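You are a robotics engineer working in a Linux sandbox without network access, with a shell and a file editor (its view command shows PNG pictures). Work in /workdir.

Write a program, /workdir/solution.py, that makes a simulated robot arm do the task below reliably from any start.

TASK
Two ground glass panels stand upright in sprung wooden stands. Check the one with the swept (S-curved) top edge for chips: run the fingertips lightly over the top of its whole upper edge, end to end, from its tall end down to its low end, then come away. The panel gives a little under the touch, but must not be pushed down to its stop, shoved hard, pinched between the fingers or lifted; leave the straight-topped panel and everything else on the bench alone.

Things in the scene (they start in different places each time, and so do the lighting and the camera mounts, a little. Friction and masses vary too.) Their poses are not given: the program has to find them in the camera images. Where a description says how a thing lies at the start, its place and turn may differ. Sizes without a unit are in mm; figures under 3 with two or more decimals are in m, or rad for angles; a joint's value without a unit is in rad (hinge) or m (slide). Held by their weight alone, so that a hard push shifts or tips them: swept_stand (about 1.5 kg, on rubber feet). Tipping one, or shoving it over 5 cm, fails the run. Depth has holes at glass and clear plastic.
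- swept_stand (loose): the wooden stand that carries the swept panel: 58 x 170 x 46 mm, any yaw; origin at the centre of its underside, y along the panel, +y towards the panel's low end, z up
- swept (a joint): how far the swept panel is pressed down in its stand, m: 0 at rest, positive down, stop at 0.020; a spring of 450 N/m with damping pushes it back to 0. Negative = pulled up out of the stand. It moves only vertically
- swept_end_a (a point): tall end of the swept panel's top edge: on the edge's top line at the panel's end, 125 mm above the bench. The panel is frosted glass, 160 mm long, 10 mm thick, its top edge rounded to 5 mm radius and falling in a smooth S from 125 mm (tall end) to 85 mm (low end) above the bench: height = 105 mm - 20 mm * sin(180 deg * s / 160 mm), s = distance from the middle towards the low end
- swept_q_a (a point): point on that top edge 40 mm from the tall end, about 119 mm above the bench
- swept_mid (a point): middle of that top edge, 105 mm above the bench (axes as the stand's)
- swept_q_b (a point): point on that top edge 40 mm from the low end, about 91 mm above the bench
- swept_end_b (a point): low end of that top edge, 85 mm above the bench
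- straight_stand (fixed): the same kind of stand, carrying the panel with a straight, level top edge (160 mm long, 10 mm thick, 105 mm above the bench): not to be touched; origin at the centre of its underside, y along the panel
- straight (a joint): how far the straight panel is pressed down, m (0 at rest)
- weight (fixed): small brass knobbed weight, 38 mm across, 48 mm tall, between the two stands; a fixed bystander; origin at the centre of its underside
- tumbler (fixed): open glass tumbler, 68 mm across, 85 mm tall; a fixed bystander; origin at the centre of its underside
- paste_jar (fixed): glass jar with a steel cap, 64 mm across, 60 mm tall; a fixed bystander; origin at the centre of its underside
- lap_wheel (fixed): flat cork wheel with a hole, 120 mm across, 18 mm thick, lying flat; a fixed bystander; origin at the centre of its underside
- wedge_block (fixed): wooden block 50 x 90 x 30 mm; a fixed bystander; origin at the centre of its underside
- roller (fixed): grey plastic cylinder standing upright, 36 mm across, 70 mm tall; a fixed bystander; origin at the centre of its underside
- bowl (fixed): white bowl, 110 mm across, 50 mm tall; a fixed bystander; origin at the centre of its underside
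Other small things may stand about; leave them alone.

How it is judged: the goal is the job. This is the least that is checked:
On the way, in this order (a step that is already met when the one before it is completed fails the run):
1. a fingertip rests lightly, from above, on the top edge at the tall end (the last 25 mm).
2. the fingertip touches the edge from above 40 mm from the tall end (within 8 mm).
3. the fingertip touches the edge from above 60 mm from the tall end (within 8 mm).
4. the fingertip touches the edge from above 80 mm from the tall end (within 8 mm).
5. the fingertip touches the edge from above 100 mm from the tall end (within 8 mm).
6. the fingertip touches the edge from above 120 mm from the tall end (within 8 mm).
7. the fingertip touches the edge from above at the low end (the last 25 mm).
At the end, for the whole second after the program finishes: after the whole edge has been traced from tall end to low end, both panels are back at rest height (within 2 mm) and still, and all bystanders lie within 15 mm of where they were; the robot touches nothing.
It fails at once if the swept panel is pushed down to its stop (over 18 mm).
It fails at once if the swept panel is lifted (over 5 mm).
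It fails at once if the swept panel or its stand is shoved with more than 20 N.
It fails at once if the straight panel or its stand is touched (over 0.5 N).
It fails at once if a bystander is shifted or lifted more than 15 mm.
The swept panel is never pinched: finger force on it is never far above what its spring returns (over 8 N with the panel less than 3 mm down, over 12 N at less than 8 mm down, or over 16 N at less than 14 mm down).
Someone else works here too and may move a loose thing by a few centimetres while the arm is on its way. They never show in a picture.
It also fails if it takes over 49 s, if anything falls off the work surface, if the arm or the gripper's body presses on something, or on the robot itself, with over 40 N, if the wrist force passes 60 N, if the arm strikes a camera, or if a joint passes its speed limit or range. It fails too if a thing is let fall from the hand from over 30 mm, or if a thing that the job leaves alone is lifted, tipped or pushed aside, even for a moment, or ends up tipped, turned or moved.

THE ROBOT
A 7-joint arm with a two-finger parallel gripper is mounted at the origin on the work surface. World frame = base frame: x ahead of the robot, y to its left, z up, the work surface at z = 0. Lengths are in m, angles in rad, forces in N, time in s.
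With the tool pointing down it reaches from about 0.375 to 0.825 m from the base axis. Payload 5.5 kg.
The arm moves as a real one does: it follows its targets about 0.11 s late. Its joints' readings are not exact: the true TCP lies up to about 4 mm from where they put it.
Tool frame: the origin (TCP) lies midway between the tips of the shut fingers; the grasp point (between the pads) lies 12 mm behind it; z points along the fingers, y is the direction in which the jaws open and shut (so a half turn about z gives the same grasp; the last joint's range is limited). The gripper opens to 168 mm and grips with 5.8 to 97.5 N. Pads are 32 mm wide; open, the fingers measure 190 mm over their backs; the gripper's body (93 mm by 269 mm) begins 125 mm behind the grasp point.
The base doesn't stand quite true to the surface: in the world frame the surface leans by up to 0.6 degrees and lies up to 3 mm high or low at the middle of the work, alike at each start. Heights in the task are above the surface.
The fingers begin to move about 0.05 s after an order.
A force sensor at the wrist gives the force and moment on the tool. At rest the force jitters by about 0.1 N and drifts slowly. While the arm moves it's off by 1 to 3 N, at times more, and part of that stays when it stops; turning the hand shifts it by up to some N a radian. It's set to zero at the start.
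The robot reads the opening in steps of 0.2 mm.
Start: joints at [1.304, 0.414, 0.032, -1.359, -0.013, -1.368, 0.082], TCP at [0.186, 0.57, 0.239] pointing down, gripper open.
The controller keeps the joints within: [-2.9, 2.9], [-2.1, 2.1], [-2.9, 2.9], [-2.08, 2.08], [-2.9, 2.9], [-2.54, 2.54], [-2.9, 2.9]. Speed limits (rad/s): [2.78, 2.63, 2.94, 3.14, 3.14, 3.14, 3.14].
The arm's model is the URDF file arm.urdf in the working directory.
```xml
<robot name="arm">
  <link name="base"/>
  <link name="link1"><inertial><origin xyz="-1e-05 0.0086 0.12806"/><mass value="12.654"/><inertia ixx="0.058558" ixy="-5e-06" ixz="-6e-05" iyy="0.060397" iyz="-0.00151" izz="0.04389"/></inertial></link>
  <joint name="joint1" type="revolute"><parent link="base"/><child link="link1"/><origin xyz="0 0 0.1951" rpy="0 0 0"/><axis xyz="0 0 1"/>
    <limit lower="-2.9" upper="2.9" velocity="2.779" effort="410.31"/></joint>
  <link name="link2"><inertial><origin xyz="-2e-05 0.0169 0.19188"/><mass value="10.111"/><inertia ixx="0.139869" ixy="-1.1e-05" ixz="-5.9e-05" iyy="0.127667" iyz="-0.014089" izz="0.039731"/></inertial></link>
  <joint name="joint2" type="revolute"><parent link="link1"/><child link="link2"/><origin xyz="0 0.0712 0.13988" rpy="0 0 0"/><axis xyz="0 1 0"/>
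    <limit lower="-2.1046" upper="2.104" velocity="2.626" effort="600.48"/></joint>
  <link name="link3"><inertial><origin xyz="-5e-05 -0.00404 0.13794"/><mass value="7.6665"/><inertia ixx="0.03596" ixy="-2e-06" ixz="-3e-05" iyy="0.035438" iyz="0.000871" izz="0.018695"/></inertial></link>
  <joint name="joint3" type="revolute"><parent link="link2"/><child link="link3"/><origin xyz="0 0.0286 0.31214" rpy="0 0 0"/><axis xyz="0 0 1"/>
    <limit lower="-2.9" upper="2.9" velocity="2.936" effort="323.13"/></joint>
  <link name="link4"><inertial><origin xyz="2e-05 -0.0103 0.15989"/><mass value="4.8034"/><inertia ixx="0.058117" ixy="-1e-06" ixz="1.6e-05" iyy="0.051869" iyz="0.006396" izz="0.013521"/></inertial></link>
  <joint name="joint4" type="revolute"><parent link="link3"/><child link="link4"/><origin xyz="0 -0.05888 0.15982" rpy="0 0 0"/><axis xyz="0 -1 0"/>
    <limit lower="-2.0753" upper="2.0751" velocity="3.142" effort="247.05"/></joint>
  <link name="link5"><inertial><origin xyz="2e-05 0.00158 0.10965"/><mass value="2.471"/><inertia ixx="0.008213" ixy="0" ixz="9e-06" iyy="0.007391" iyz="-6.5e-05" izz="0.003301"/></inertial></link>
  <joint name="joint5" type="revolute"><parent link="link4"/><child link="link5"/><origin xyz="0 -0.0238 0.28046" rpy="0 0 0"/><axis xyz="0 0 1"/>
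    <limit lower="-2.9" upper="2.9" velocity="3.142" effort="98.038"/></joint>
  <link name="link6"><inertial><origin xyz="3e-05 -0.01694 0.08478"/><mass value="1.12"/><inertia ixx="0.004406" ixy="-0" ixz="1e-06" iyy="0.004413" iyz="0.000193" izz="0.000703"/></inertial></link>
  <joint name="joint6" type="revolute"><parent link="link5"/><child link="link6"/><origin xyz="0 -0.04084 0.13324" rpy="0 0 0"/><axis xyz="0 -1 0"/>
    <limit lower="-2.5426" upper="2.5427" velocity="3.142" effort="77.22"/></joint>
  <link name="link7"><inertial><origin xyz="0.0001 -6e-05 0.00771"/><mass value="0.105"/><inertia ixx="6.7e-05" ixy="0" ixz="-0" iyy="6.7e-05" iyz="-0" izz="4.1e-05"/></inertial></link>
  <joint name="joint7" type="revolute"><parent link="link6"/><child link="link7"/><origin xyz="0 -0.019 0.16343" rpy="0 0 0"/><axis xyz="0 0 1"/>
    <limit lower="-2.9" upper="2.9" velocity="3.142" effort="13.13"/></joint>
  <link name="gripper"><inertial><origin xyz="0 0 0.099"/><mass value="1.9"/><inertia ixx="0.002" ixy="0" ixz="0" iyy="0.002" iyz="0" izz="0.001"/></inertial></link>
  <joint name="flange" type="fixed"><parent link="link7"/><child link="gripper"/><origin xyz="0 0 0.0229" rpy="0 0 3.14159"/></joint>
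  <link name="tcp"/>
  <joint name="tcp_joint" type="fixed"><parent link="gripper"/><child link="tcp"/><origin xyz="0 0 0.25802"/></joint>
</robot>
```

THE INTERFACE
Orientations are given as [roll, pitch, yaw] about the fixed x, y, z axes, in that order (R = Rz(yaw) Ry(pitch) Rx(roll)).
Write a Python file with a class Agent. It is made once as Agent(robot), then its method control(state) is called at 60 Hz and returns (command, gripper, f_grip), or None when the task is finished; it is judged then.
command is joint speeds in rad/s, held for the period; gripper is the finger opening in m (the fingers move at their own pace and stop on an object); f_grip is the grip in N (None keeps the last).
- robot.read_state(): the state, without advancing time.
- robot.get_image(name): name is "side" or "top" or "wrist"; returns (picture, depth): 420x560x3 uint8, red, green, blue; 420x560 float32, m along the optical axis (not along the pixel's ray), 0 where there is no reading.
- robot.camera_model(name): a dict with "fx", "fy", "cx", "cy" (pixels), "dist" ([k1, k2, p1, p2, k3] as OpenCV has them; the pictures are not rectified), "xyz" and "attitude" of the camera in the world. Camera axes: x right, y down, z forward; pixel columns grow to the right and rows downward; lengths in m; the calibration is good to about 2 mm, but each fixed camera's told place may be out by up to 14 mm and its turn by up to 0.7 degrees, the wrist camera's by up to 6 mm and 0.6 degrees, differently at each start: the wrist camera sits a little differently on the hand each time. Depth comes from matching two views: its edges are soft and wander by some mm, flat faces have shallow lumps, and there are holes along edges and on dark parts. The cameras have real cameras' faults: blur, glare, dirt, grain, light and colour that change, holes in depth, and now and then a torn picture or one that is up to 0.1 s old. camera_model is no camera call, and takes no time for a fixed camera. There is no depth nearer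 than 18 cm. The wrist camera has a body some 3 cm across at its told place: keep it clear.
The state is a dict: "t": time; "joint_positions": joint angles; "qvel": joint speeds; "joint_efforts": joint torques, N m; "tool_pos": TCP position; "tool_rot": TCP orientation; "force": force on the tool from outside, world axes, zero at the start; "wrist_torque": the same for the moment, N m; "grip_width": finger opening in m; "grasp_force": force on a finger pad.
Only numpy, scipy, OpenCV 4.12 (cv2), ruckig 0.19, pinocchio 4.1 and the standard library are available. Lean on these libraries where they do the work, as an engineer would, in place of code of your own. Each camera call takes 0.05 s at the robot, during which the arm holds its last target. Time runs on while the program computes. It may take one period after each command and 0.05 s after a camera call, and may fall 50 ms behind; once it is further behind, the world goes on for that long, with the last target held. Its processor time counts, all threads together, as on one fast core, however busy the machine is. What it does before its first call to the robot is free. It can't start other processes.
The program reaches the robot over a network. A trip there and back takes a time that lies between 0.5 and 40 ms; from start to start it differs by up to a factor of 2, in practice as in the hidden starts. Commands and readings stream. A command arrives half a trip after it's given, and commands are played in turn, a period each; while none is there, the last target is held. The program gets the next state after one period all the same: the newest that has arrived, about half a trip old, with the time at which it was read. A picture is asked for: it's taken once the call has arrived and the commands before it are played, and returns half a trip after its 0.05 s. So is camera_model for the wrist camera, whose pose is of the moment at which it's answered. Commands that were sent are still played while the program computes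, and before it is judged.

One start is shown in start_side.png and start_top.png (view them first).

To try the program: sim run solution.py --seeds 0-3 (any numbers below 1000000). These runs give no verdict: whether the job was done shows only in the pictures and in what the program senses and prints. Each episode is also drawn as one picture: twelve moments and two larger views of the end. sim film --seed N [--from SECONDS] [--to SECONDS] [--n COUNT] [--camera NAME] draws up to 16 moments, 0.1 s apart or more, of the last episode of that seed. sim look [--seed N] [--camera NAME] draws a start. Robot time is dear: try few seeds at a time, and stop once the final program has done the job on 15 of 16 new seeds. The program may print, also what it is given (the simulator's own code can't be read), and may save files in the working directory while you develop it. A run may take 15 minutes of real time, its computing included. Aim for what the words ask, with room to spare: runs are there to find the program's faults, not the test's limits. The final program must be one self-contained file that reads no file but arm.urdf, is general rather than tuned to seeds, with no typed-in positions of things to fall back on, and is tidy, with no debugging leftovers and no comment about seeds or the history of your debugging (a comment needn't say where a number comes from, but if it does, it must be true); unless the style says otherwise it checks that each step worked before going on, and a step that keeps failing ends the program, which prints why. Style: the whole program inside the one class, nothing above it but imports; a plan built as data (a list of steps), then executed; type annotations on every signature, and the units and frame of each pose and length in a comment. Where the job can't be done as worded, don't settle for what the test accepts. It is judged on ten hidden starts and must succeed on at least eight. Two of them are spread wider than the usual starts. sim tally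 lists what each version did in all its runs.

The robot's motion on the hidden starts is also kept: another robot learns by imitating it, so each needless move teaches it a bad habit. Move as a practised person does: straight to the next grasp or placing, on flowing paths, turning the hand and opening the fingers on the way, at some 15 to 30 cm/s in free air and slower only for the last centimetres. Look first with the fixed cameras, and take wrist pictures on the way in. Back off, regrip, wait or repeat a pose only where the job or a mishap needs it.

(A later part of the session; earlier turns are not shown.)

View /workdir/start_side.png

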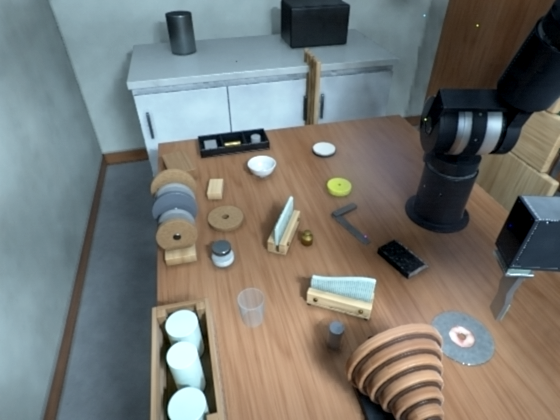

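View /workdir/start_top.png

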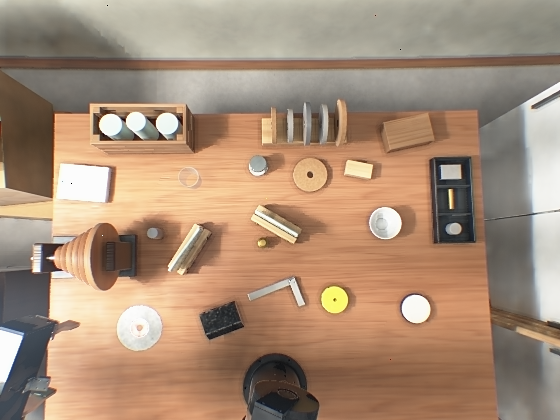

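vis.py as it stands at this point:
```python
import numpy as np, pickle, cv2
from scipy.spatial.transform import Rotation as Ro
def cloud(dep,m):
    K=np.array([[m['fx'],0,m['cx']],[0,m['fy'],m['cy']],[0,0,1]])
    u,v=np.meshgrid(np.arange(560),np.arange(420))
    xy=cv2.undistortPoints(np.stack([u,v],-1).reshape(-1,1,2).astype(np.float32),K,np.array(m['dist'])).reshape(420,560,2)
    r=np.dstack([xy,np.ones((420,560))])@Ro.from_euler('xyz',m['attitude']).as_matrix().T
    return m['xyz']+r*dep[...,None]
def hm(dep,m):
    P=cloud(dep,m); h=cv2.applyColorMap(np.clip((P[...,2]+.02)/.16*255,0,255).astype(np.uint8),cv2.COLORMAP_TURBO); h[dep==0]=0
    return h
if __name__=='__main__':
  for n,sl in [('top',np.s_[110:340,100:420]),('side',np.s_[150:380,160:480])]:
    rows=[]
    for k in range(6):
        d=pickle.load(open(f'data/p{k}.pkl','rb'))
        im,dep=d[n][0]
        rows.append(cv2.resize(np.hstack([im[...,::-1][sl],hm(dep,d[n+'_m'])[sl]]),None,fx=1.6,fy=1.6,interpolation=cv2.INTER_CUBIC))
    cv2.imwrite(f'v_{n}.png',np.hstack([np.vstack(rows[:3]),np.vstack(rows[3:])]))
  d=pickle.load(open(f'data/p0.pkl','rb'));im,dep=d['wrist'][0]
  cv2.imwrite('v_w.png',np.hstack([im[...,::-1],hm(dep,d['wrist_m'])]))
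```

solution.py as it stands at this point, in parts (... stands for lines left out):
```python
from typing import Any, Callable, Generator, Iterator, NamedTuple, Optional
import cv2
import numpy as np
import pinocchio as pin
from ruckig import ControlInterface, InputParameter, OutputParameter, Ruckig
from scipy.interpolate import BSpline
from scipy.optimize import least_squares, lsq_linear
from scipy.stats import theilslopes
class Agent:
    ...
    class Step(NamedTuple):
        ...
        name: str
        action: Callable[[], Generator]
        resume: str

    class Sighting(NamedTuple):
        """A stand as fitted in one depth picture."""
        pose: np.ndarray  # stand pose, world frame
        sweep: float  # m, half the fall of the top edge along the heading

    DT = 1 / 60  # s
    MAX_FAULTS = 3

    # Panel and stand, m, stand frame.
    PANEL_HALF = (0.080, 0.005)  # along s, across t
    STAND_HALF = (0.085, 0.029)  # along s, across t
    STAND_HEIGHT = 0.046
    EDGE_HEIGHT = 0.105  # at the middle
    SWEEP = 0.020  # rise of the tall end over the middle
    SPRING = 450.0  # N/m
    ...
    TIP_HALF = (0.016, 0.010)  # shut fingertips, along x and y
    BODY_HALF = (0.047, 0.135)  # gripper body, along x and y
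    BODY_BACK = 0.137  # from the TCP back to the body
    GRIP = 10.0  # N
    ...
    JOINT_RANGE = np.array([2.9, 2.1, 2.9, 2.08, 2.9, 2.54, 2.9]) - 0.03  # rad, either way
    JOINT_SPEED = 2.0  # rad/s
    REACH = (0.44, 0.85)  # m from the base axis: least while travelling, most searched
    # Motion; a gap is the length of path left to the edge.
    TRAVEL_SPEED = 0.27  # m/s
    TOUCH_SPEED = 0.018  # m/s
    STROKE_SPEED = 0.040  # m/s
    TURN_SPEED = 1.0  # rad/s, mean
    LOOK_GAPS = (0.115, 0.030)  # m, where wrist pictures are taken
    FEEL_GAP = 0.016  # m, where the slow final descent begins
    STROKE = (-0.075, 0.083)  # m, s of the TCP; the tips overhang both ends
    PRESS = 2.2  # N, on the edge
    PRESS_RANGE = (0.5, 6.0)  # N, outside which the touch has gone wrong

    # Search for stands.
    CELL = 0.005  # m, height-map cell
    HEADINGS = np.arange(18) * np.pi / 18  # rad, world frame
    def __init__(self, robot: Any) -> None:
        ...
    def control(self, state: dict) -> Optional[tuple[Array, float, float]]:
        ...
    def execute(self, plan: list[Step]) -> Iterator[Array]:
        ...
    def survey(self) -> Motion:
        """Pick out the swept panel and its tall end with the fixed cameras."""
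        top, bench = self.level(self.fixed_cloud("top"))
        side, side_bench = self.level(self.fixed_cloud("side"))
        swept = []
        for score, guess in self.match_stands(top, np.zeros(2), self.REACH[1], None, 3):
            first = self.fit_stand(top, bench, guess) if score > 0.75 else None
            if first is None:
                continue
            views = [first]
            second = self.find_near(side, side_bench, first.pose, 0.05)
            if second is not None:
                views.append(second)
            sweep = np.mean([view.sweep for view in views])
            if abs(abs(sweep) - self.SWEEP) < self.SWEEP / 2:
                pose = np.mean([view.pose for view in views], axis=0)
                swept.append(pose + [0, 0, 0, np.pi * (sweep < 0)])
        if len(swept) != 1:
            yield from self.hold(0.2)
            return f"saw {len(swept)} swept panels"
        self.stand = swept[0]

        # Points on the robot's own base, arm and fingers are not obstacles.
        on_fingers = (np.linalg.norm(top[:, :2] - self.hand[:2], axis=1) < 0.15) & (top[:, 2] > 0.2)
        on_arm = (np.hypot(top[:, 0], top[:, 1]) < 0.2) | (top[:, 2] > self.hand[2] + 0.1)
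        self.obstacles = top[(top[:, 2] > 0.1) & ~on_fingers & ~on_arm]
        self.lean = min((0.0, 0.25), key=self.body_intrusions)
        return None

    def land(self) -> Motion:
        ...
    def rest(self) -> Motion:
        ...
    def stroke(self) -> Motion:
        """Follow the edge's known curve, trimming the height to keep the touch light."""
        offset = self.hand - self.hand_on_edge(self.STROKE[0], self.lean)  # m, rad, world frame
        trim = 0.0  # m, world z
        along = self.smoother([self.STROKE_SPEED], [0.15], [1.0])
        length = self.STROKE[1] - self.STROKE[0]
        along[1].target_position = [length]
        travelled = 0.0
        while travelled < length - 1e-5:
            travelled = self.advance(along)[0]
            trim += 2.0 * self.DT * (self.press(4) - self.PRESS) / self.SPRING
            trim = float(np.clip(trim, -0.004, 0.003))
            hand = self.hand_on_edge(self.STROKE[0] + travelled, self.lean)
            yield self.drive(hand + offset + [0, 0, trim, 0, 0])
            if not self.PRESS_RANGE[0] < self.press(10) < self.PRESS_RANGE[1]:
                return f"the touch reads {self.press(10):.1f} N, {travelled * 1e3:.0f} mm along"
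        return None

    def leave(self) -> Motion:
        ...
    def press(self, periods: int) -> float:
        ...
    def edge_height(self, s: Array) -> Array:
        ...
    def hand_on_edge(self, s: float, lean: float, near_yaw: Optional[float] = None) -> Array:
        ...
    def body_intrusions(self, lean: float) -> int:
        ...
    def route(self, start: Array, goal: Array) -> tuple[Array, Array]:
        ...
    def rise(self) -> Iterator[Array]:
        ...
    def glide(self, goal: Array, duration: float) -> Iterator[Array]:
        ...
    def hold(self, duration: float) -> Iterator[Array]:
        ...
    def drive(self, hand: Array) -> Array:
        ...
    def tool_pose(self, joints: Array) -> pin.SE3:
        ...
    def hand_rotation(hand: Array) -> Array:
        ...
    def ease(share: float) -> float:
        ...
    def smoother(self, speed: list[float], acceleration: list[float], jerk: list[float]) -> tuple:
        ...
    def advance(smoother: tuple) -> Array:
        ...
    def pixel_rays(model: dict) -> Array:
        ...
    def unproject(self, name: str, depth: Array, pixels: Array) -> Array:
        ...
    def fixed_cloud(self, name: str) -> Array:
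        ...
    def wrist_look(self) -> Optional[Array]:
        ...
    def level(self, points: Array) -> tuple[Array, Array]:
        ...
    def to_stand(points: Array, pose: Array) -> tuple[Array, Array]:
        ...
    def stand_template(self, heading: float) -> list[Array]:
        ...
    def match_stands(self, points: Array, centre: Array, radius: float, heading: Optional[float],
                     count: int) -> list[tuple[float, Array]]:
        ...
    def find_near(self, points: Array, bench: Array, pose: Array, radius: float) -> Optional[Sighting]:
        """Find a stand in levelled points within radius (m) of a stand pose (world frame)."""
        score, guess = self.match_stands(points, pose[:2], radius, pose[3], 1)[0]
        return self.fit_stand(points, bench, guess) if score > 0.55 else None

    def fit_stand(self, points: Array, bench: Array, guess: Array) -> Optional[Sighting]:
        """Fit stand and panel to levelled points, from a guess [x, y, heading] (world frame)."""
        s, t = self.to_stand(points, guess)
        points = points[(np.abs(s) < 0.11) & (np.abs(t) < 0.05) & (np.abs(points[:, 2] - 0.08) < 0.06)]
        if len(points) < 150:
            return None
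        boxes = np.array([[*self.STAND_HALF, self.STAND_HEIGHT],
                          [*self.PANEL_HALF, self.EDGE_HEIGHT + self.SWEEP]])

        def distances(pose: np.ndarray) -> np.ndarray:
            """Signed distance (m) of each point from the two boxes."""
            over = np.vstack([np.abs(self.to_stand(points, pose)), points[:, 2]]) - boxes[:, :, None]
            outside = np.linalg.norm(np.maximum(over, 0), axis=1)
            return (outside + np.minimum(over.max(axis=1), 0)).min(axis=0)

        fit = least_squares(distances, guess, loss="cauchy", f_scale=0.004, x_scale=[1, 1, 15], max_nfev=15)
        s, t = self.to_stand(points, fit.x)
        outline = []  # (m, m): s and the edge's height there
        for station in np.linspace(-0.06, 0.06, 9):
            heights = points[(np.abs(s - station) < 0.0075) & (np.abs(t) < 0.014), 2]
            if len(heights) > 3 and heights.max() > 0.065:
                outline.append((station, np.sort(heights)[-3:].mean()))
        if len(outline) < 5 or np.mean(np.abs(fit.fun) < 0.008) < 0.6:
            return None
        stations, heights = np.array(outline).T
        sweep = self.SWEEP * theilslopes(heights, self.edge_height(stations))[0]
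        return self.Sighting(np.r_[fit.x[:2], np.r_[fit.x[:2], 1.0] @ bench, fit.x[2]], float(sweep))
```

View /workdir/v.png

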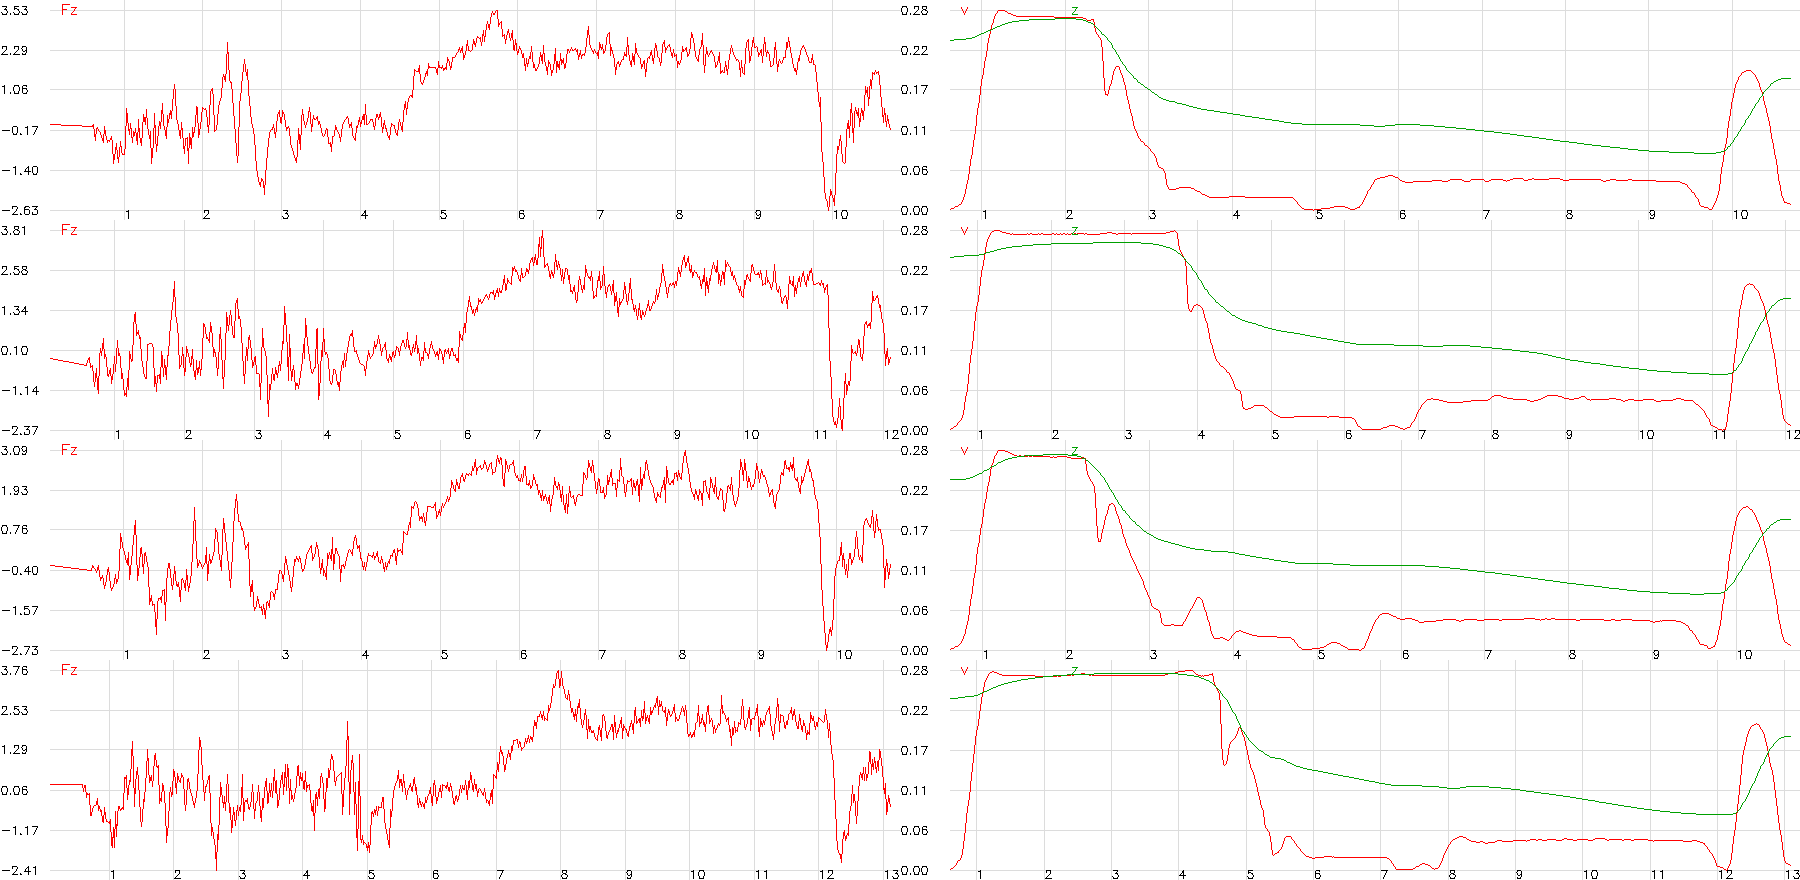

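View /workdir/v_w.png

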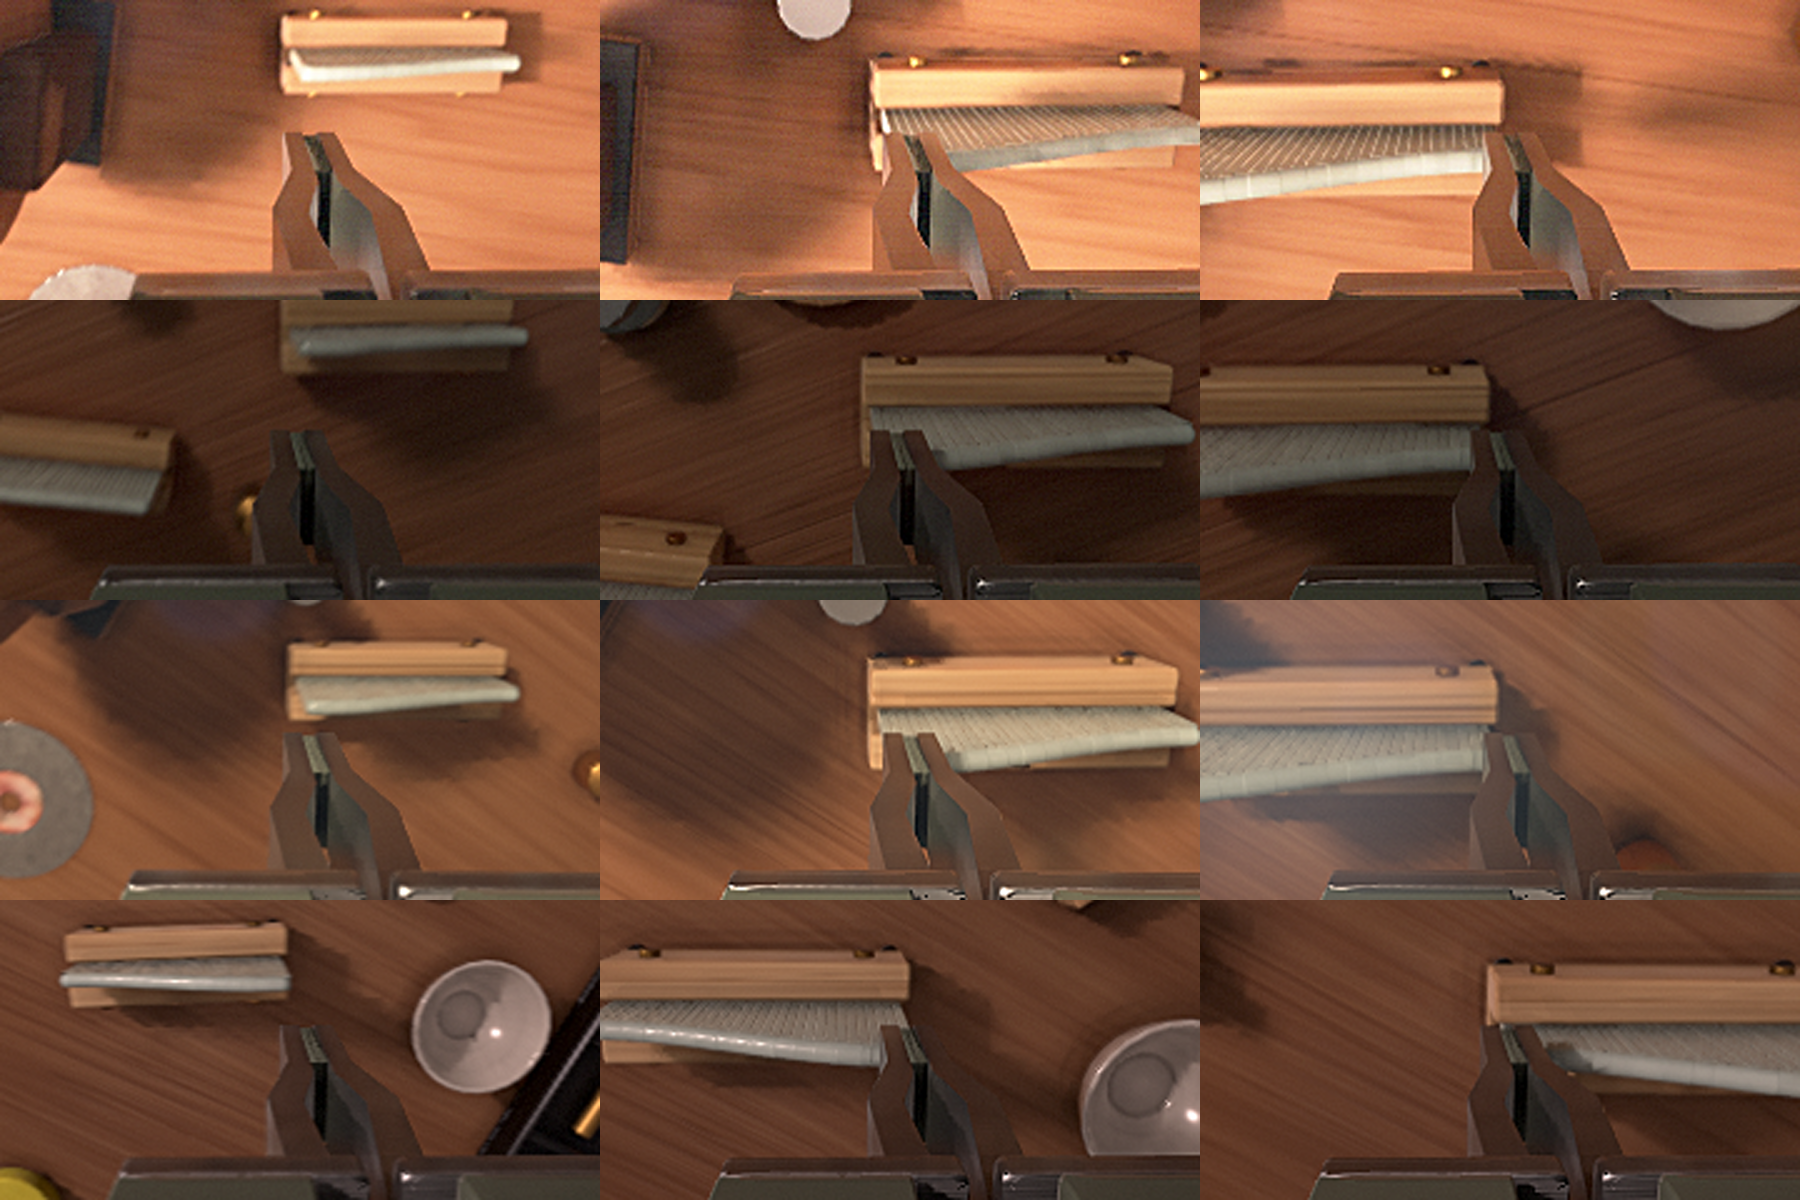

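```bash
cd /workdir; python - <<'E'
s=open('solution.py').read()
s=s.replace('self.REACH[1], None, 3):','self.REACH[1], None, 2):').replace('if score > 0.75 else','if score > 0.7 else')
open('solution.py','w').write(s)
E
cat > kin.py <<'E'
import numpy as np,pickle,pinocchio as pin
from solution import Agent
d=pickle.load(open('data/p0.pkl','rb'))
class R:
    def read_state(s):return d['st']
    def camera_model(s,n):return d[n+'_m']
    def get_image(s,n):return d[n][0]
a=Agent(R());list(a.survey());obs=a.obstacles;rng=np.random.default_rng(0);W=[]
for k in range(70):
    a=Agent(R());a.obstacles=obs[np.hypot(obs[:,0]-.52,obs[:,1]-.245)>.12]
    a.stand=np.r_[rng.uniform(.42,.72),rng.uniform(-.38,.34),0,rng.uniform(0,6.28)]
    a.lean=min((0.,.25),key=a.body_intrusions);a.wrist_look=lambda:a.stand
    t=0;m=np.zeros(4);a.state=dict(t=0,force=np.zeros(3));zc=a.hand_on_edge(a.STROKE[0],a.lean)[2];a.forces=[0]*60
    for g in(a.land(),a.stroke(),a.rise()):
        for c in g:
            t+=1/60;a.state=dict(t=t,force=np.zeros(3));a.forces.append(np.clip((zc-a.hand[2])*900,0,2.2))
            T=a.tool_pose(a.joints)
            m=np.maximum(m,[np.linalg.norm(T.translation-a.hand[:3])*1e3,np.degrees(np.linalg.norm(pin.log3(a.hand_rotation(a.hand)@T.rotation.T))),np.abs(c).max(),abs(a.joints[6])])
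    W.append(m)
    if m[0]>1 or m[1]>.5 or a.lean:print(a.stand.round(2),a.lean,a.body_intrusions(a.lean),m.round(2),round(t,1))
print(np.max(W,0))
E
python kin.py
cat solution.py dbg_tail.py > dbg.py; cp dbg.py dbg2.py; cat >> dbg2.py <<'E'
B2=Agent
class Agent(B2):
    n=0
    def body_intrusions(s,l): return -l
    def wrist_look(s):
        x=super().wrist_look();s.n+=1
        if x is not None and s.n<=2 or s.n==3 and s.hand[2]>.13: x=x+np.r_[-np.sin(x[3]),np.cos(x[3]),0,0]*.03
        return x
E
sim run dbg2.py --seeds 4-4
```

```text
[0.7  0.32 0.   0.09] 0.0 0 [0.48 1.01 2.   1.22] 9.7
[0.48319391 1.0128671  2.         1.9707296 ]
seed 4: ran (17.77 s, 0.46 s of it while the program computed)
  peaks (forces smoothed over 0.04 s; joint_speed as a share of its limit): {'wrist_N': 7.59, 'joint_speed': 0.18}
  printed:
     fit ([494.0, -248.0, -13.0, 2322.0], 0.3)
     fit ([502.0, -262.0, -13.0, 2304.0], 1.5)
     fit ([617.0, 62.0, -12.0, 2113.0], -18.6)
     fit ([623.0, 46.0, -12.0, 2108.0], -19.9)
     look t=3.05 z=0.240 [3.  2.2 4.5 0.2] tip [ 0.8 -0.2] 0.029s [-83.1  -5.3]
     look t=3.80 z=0.152 [-25.5 -14.6   0.5   1. ] tip [ 0.9 -0.2] 0.027s [-74.3  29.5]
    land failed: did not feel the edge
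     look t=7.82 z=0.253 [-25.7 -16.   -0.5   4.2] tip [ 1.  -0.3] 0.026s [-75.3  30.5]
     look t=8.57 z=0.154 [-25.3 -15.6   0.5   0.6] tip [ 0.8 -0.5] 0.030s [-75.2  29.7]
     look t=8.84 z=0.144 None tip [ 0.9 -0.2] 0.027s None
     look t=9.11 z=0.136 [-0.4  0.1 -0.1 -4.3] tip [ 0.8 -0.1] 0.036s [-75.5   6.3]
     look t=10.62 z=0.119 [-0.1  0.3 -0.1 -2. ] tip [0.8 0.3] 0.036s [-74.7  -0.2]
     stroke t=11.0-15.4 dz=-1.0 lean=0.25 tare=0.02 F 1.77..2.74 trim=-0.7
    Traced the swept edge from its tall end to its low end.
      data/r623_56.pkl endF -0.12
seed 4 drawn, picture: /workdir/pics/film_14_4.png
1 run
```

```bash
cd /workdir; cat > rp.py <<'E'
import numpy as np,pickle,sys,cv2
from solution import Agent
from vis import *
d=pickle.load(open('data/p0.pkl','rb'))
class R:
    def read_state(s):return s.st
    def camera_model(s,n):return d[n+'_m']
    def get_image(s,n):return s.x
class A(Agent):
    def match_stands(s,*a):
        r=super().match_stands(*a);print('score %.2f'%r[0][0],end=' ');return r
I=[]
for f in sys.argv[1:]:
    D=pickle.load(open(f,'rb'));r=R();r.st=d['st'];a=A(r);a.stand=D['stand']
    for n,x,st in D['pics']:
        if n=='wrist':
            r.x=x;r.st=a.state=st;y=a.wrist_look();print(round(st['t'],1),None if y is None else ((y-a.stand)*1e3).round(1),end=' | ')
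            I.append(np.vstack([x[0][150:310,180:440,::-1],cv2.applyColorMap((x[1][150:310,180:440]*500).clip(0,255).astype(np.uint8),cv2.COLORMAP_TURBO)]))
    print()
cv2.imwrite('v.png',np.hstack(I[:8]))
E
python rp.py data/r623_56.pkl data/r5*.pkl
```

View /workdir/v.png

```text
score 0.84 3.0 [-0.3 -0.4 -0.3 -1.1] | score 0.56 3.8 [-0.1  0.4  0.1 -0.3] | score 0.62 7.8 [-0.2 -0.2  0.   3.4] | score 0.56 8.6 [ 0.3 -0.1  0.1  4.1] | score 0.55 8.8 [ 0.4 -0.1  0.1 -3.8] | score 0.63 9.1 [ 0.   0.  -0.  -0.1] | score 0.71 10.6 [-0.1  0.3 -0.1 -2. ] | score 0.76 15.4 [-0.5  2.5  1.2  2.1] | 
score 0.73 2.3 [-18.5  10.4   0.6  -0.9] | score 0.79 3.0 [-0.1 -0.1 -0.  -1.8] | score 0.77 3.3 [ 0.   0.  -0.  -0.1] | score 0.74 4.8 [-0.2  0.2  0.1  2.2] | score 0.71 9.6 [-0.6  4.8  0.1  9.1] | 
score 0.85 2.4 [-0.6 -0.  -0.6 -0.8] | score 0.72 3.1 [-0. -0.  0. -0.] | score 0.71 4.9 [-0.   0.1  0.1  3.7] | score 0.72 9.6 [0.6 3.3 2.4 1.2] | 
score 0.86 4.5 [ 0.3  0.2 -0.   3. ] | score 0.82 5.3 [0.  0.  0.1 0.1] | score 0.77 7.3 [-1.   2.4  0.1 -2. ] | score 0.67 12.0 [ 1.  -4.  -0.9 -7.6] | 
score 0.90 3.8 [-0.3  1.9 -0.5  2.4] | score 0.73 4.5 [ 0.  -0.  -0.1 -0.1] | score 0.69 6.3 [-0.4 -0.4  0.2 -2.1] | score 0.77 11.0 [2.6 4.4 1.5 3.1] |
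```

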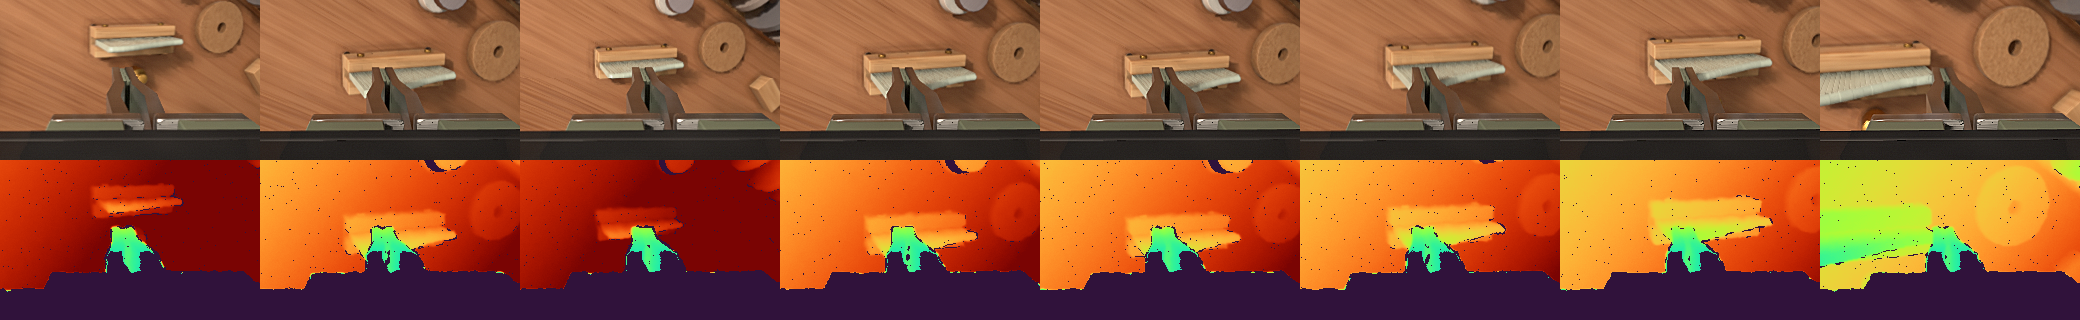

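```bash
cd /workdir; python - <<'E'
s=open('solution.py').read()
def rep(a,b):
    global s
    assert s.count(a)==1,a
    s=s.replace(a,b)
rep('''        return self.fit_stand(points, bench, guess) if score > 0.55 else None''',
'''        # The bar is low because the fingers or the panel itself may hide much of the stand.
        return self.fit_stand(points, bench, guess) if score > 0.35 else None''')
rep('''        s, t = self.to_stand(points, fit.x)
        outline''','''        if np.mean(np.abs(fit.fun) < 0.008) < 0.6:
            return None
        pose = np.r_[fit.x[:2], np.r_[fit.x[:2], 1.0] @ bench, fit.x[2]]
        s, t = self.to_stand(points, pose)
        outline''')
rep('''        if len(outline) < 5 or np.mean(np.abs(fit.fun) < 0.008) < 0.6:
            return None
''','''        if len(outline) < 5:
            return self.Sighting(pose, None)
''')
rep('''self.Sighting(np.r_[fit.x[:2], np.r_[fit.x[:2], 1.0] @ bench, fit.x[2]], float(sweep))''','self.Sighting(pose, float(sweep))')
rep('''        sweep: float  # m, half the fall of the top edge along the heading''','''        sweep: Optional[float]  # m, half the top edge's fall along the heading; None if hidden''')
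rep('''            views = [first]
            second = self.find_near(side, side_bench, first.pose, 0.05)
            if second is not None:
                views.append(second)
            sweep = np.mean([view.sweep for view in views])
''','''            second = self.find_near(side, side_bench, first.pose, 0.05)
            views = [view for view in (first, second) if view is not None and view.sweep is not None]
            sweep = np.mean([view.sweep for view in views]) if views else 0.0
''')
rep('STROKE = (-0.075, 0.083)','STROKE = (-0.077, 0.082)')
rep('''        travelled = 0.0
        while''','''        travelled, touches = 0.0, []  # m, N
        while''')
rep('''            if not self.PRESS_RANGE[0] < self.press(10) < self.PRESS_RANGE[1]:
                return f"the touch reads {self.press(10):.1f} N, {travelled * 1e3:.0f} mm along"
''','''            touches.append(self.press(10))
            if not self.PRESS_RANGE[0] < touches[-1] < self.PRESS_RANGE[1]:
                return f"the touch reads {touches[-1]:.1f} N, {travelled * 1e3:.0f} mm along"
        print(f"Touch along the edge: {min(touches):.1f} to {max(touches):.1f} N.")
''')
open('solution.py','w').write(s)
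E
python rp.py data/r623_56.pkl; sim run solution.py --seeds 100-107
```

```text
score 0.84 3.0 [-0.3 -0.4 -0.3 -1.1] | score 0.56 3.8 [-0.1  0.4  0.1 -0.3] | score 0.62 7.8 [-0.2 -0.2  0.   3.4] | score 0.56 8.6 [ 0.3 -0.1  0.1  4.1] | score 0.55 8.8 [ 0.4 -0.1  0.1 -3.8] | score 0.63 9.1 [ 0.   0.  -0.  -0.1] | score 0.71 10.6 [-0.1  0.3 -0.1 -2. ] | score 0.76 15.4 [-0.5  2.5  1.2  2.1] | 
seed 100: ran (12.32 s, 0.48 s of it while the program computed)
  peaks (forces smoothed over 0.04 s; joint_speed as a share of its limit): {'wrist_N': 4.51, 'joint_speed': 0.17}
  printed:
    Touch along the edge: 1.2 to 3.3 N.
    Traced the swept edge from its tall end to its low end.
seed 101: ran (14.16 s, 0.49 s of it while the program computed)
  peaks (forces smoothed over 0.04 s; joint_speed as a share of its limit): {'wrist_N': 5.31, 'joint_speed': 0.21}
  printed:
    Touch along the edge: 1.7 to 3.1 N.
    Traced the swept edge from its tall end to its low end.
seed 102: ran (12.56 s, 0.48 s of it while the program computed)
  peaks (forces smoothed over 0.04 s; joint_speed as a share of its limit): {'wrist_N': 4.25, 'joint_speed': 0.32}; upsets: ['swept_stand was moved 26 mm at 3.2 s']
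  printed:
    Touch along the edge: 1.6 to 2.5 N.
    Traced the swept edge from its tall end to its low end.
seed 103: ran (13.07 s, 0.5 s of it while the program computed)
  peaks (forces smoothed over 0.04 s; joint_speed as a share of its limit): {'wrist_N': 5.23, 'joint_speed': 0.25}; upsets: ['swept_stand was moved 18 mm at 3.5 s']
  printed:
    Touch along the edge: 1.6 to 3.0 N.
    Traced the swept edge from its tall end to its low end.
seed 104: ran (12.37 s, 0.45 s of it while the program computed)
  peaks (forces smoothed over 0.04 s; joint_speed as a share of its limit): {'wrist_N': 4.4, 'joint_speed': 0.17}
  printed:
    Touch along the edge: 1.7 to 2.7 N.
    Traced the swept edge from its tall end to its low end.
seed 105: ran (12.94 s, 0.47 s of it while the program computed)
  peaks (forces smoothed over 0.04 s; joint_speed as a share of its limit): {'wrist_N': 4.08, 'joint_speed': 0.2}; upsets: ['swept_stand was moved 29 mm at 3.5 s']
  printed:
    Touch along the edge: 1.9 to 2.9 N.
    Traced the swept edge from its tall end to its low end.
seed 106: ran (14.12 s, 0.49 s of it while the program computed)
  peaks (forces smoothed over 0.04 s; joint_speed as a share of its limit): {'wrist_N': 4.68, 'joint_speed': 0.22}
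  printed:
    Touch along the edge: 1.6 to 2.9 N.
    Traced the swept edge from its tall end to its low end.
seed 107: ran (12.82 s, 0.46 s of it while the program computed)
  peaks (forces smoothed over 0.04 s; joint_speed as a share of its limit): {'wrist_N': 5.2, 'joint_speed': 0.2}
  printed:
    Touch along the edge: 1.7 to 3.4 N.
    Traced the swept edge from its tall end to its low end.
seed 100 drawn, picture: /workdir/pics/film_22_100.png
seed 101 drawn, picture: /workdir/pics/film_22_101.png
seed 102 drawn, picture: /workdir/pics/film_22_102.png
seed 103 drawn, picture: /workdir/pics/film_22_103.png
seed 104 drawn, picture: /workdir/pics/film_22_104.png
seed 105 drawn, picture: /workdir/pics/film_22_105.png
seed 106 drawn, picture: /workdir/pics/film_22_106.png
seed 107 drawn, picture: /workdir/pics/film_22_107.png
8 run
```

```bash
cd /workdir; sim film --seed 102 --from 2.5 --to 10.8 --n 16 --camera wrist
```

View /workdir/pics/film_22_105.png

```text
picture: /workdir/pics/part_0_102.png
```

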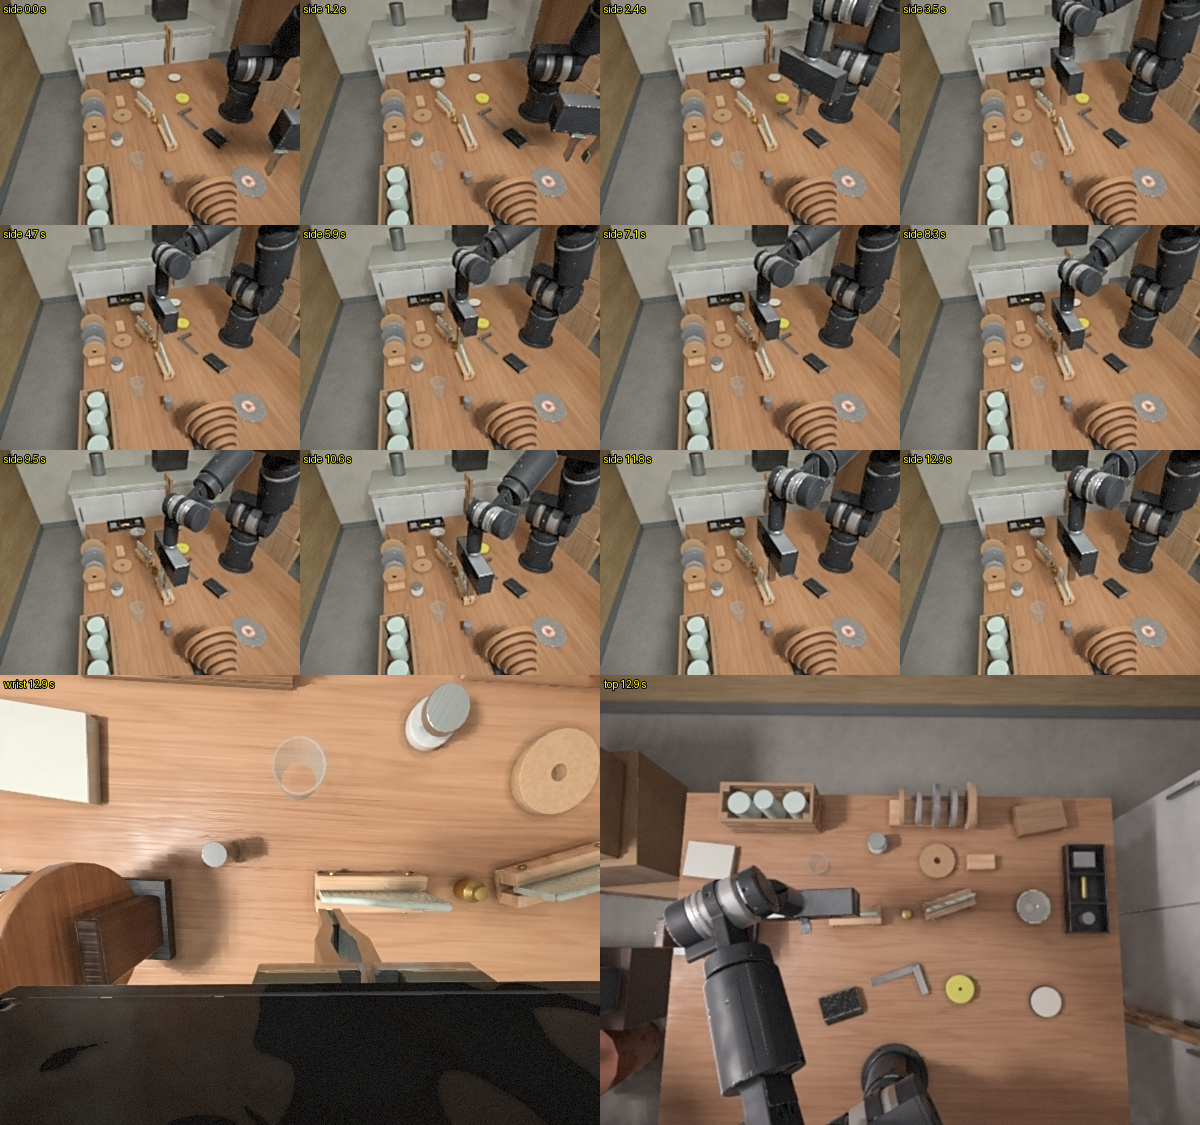

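View /workdir/pics/part_0_102.png

```bash
cd /workdir; sim run solution.py --seeds 108-115 | grep -v drawn
```

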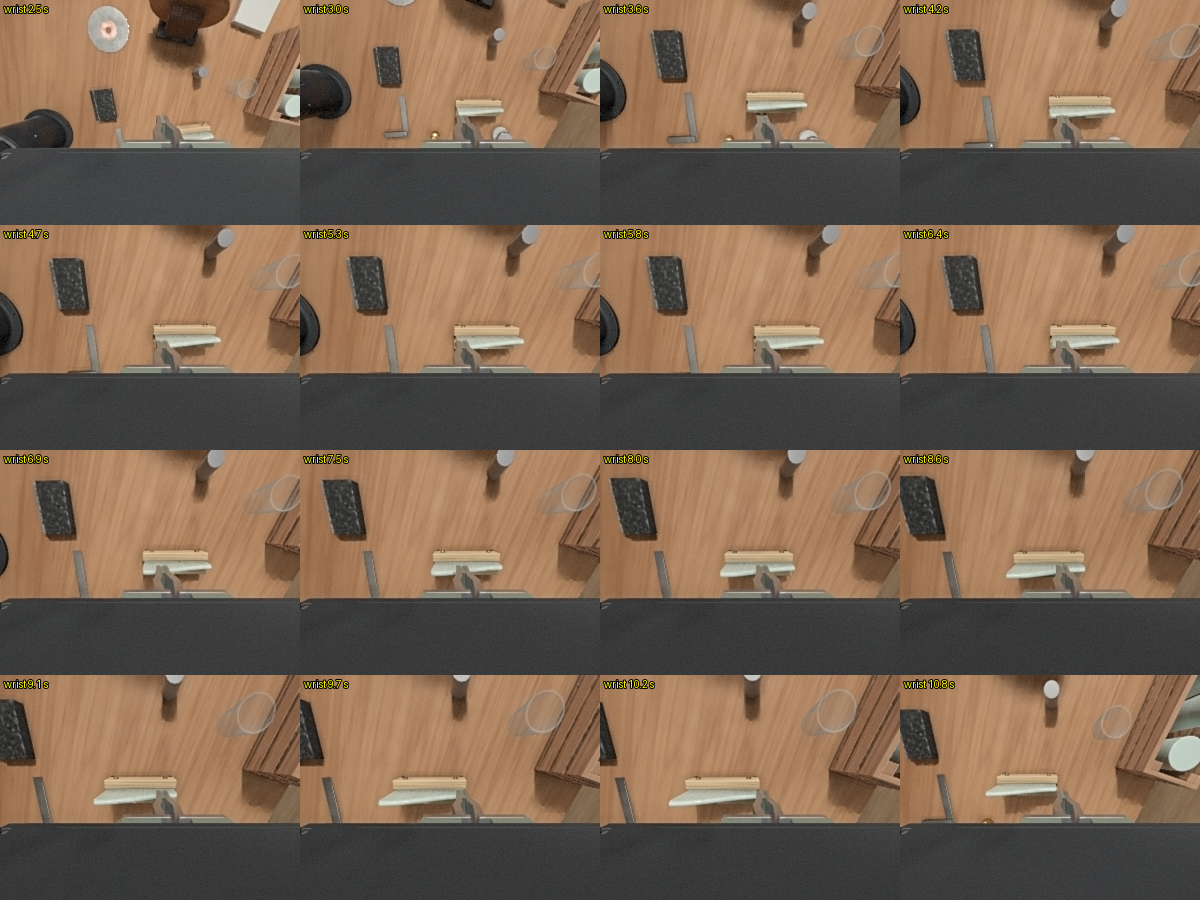

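```text
seed 108: ran (12.73 s, 0.48 s of it while the program computed)
  peaks (forces smoothed over 0.04 s; joint_speed as a share of its limit): {'wrist_N': 3.94, 'joint_speed': 0.34}; upsets: ['swept_stand was moved 27 mm at 3.0 s']
  printed:
    Touch along the edge: 1.8 to 2.7 N.
    Traced the swept edge from its tall end to its low end.
seed 109: ran (13.62 s, 0.5 s of it while the program computed)
  peaks (forces smoothed over 0.04 s; joint_speed as a share of its limit): {'wrist_N': 4.14, 'joint_speed': 0.22}
  printed:
    Touch along the edge: 1.7 to 3.0 N.
    Traced the swept edge from its tall end to its low end.
seed 110: ran (13.58 s, 0.47 s of it while the program computed)
  peaks (forces smoothed over 0.04 s; joint_speed as a share of its limit): {'wrist_N': 4.04, 'joint_speed': 0.21}
  printed:
    Touch along the edge: 1.7 to 2.8 N.
    Traced the swept edge from its tall end to its low end.
seed 111: ran (12.7 s, 0.48 s of it while the program computed)
  peaks (forces smoothed over 0.04 s; joint_speed as a share of its limit): {'wrist_N': 5.22, 'joint_speed': 0.19}
  printed:
    Touch along the edge: 1.9 to 3.0 N.
    Traced the swept edge from its tall end to its low end.
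seed 112: ran (11.86 s, 0.47 s of it while the program computed)
  peaks (forces smoothed over 0.04 s; joint_speed as a share of its limit): {'wrist_N': 5.61, 'joint_speed': 0.27}
  printed:
    Touch along the edge: 1.7 to 2.9 N.
    Traced the swept edge from its tall end to its low end.
seed 113: ran (12.55 s, 0.46 s of it while the program computed)
  peaks (forces smoothed over 0.04 s; joint_speed as a share of its limit): {'wrist_N': 4.33, 'joint_speed': 0.2}
  printed:
    Touch along the edge: 1.7 to 2.8 N.
    Traced the swept edge from its tall end to its low end.
seed 114: ran (13.36 s, 0.48 s of it while the program computed)
  peaks (forces smoothed over 0.04 s; joint_speed as a share of its limit): {'wrist_N': 4.91, 'joint_speed': 0.21}
  printed:
    Touch along the edge: 1.8 to 3.0 N.
    Traced the swept edge from its tall end to its low end.
seed 115: ran (12.97 s, 0.49 s of it while the program computed)
  peaks (forces smoothed over 0.04 s; joint_speed as a share of its limit): {'wrist_N': 5.36, 'joint_speed': 0.22}
  printed:
    Touch along the edge: 1.8 to 3.4 N.
    Traced the swept edge from its tall end to its low end.
8 run
```

```bash
cd /workdir; python - <<'E'
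import cv2,glob,numpy as np
I=[cv2.imread(glob.glob(f'pics/film_*_{s}.png')[0])[780:1000,80:560] for s in range(100,116)]
cv2.imwrite('v.png',np.vstack([np.hstack(I[i:i+4]) for i in range(0,16,4)]))
E
sim tally; mkdir -p dev; mv probe*.py v[0-9].py vis.py dbg*.py kin.py rp.py v_*.png data dev/; grep -n -i "seed\|debug\|pickle" solution.py; ls
```

View /workdir/v.png

```text
version 1, probe.py: 6 runs, on seeds 0-5; peak wrist force 0 N, highest fall 0 mm, largest shift of a thing to be left alone 0 mm
version 2, probe2.py: 3 runs, on seeds 0-2; peak wrist force 6 N, highest fall 0 mm, largest shift of a thing to be left alone 0 mm
version 3, dbg.py: 4 runs, on seeds 0-3; peak wrist force 5 N, highest fall 0 mm, largest shift of a thing to be left alone 0 mm
version 4, dbg2.py: 1 runs, on seeds 4; peak wrist force 8 N, highest fall 0 mm, largest shift of a thing to be left alone 0 mm
version 5, solution.py as it stands: 16 runs, on seeds 100-115; peak wrist force 6 N, highest fall 0 mm, largest shift of a thing to be left alone 0 mm
arm.urdf
dev
pics
solution.py
start_side.png
start_top.png
v.png
```

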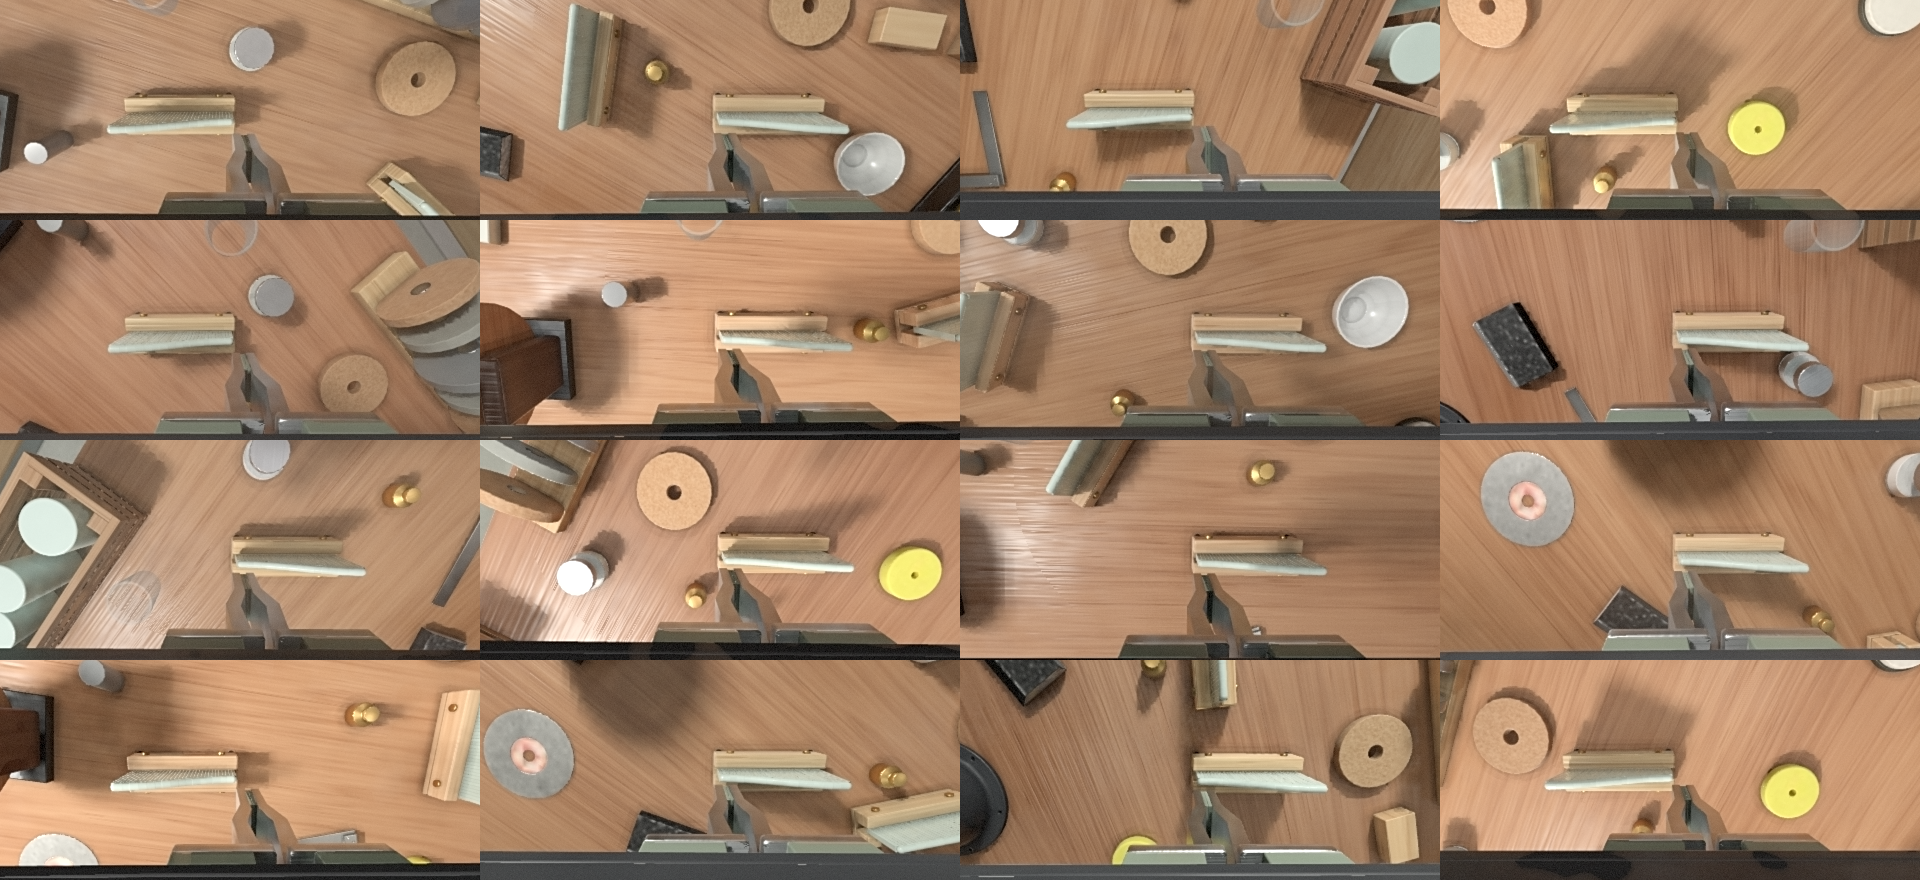

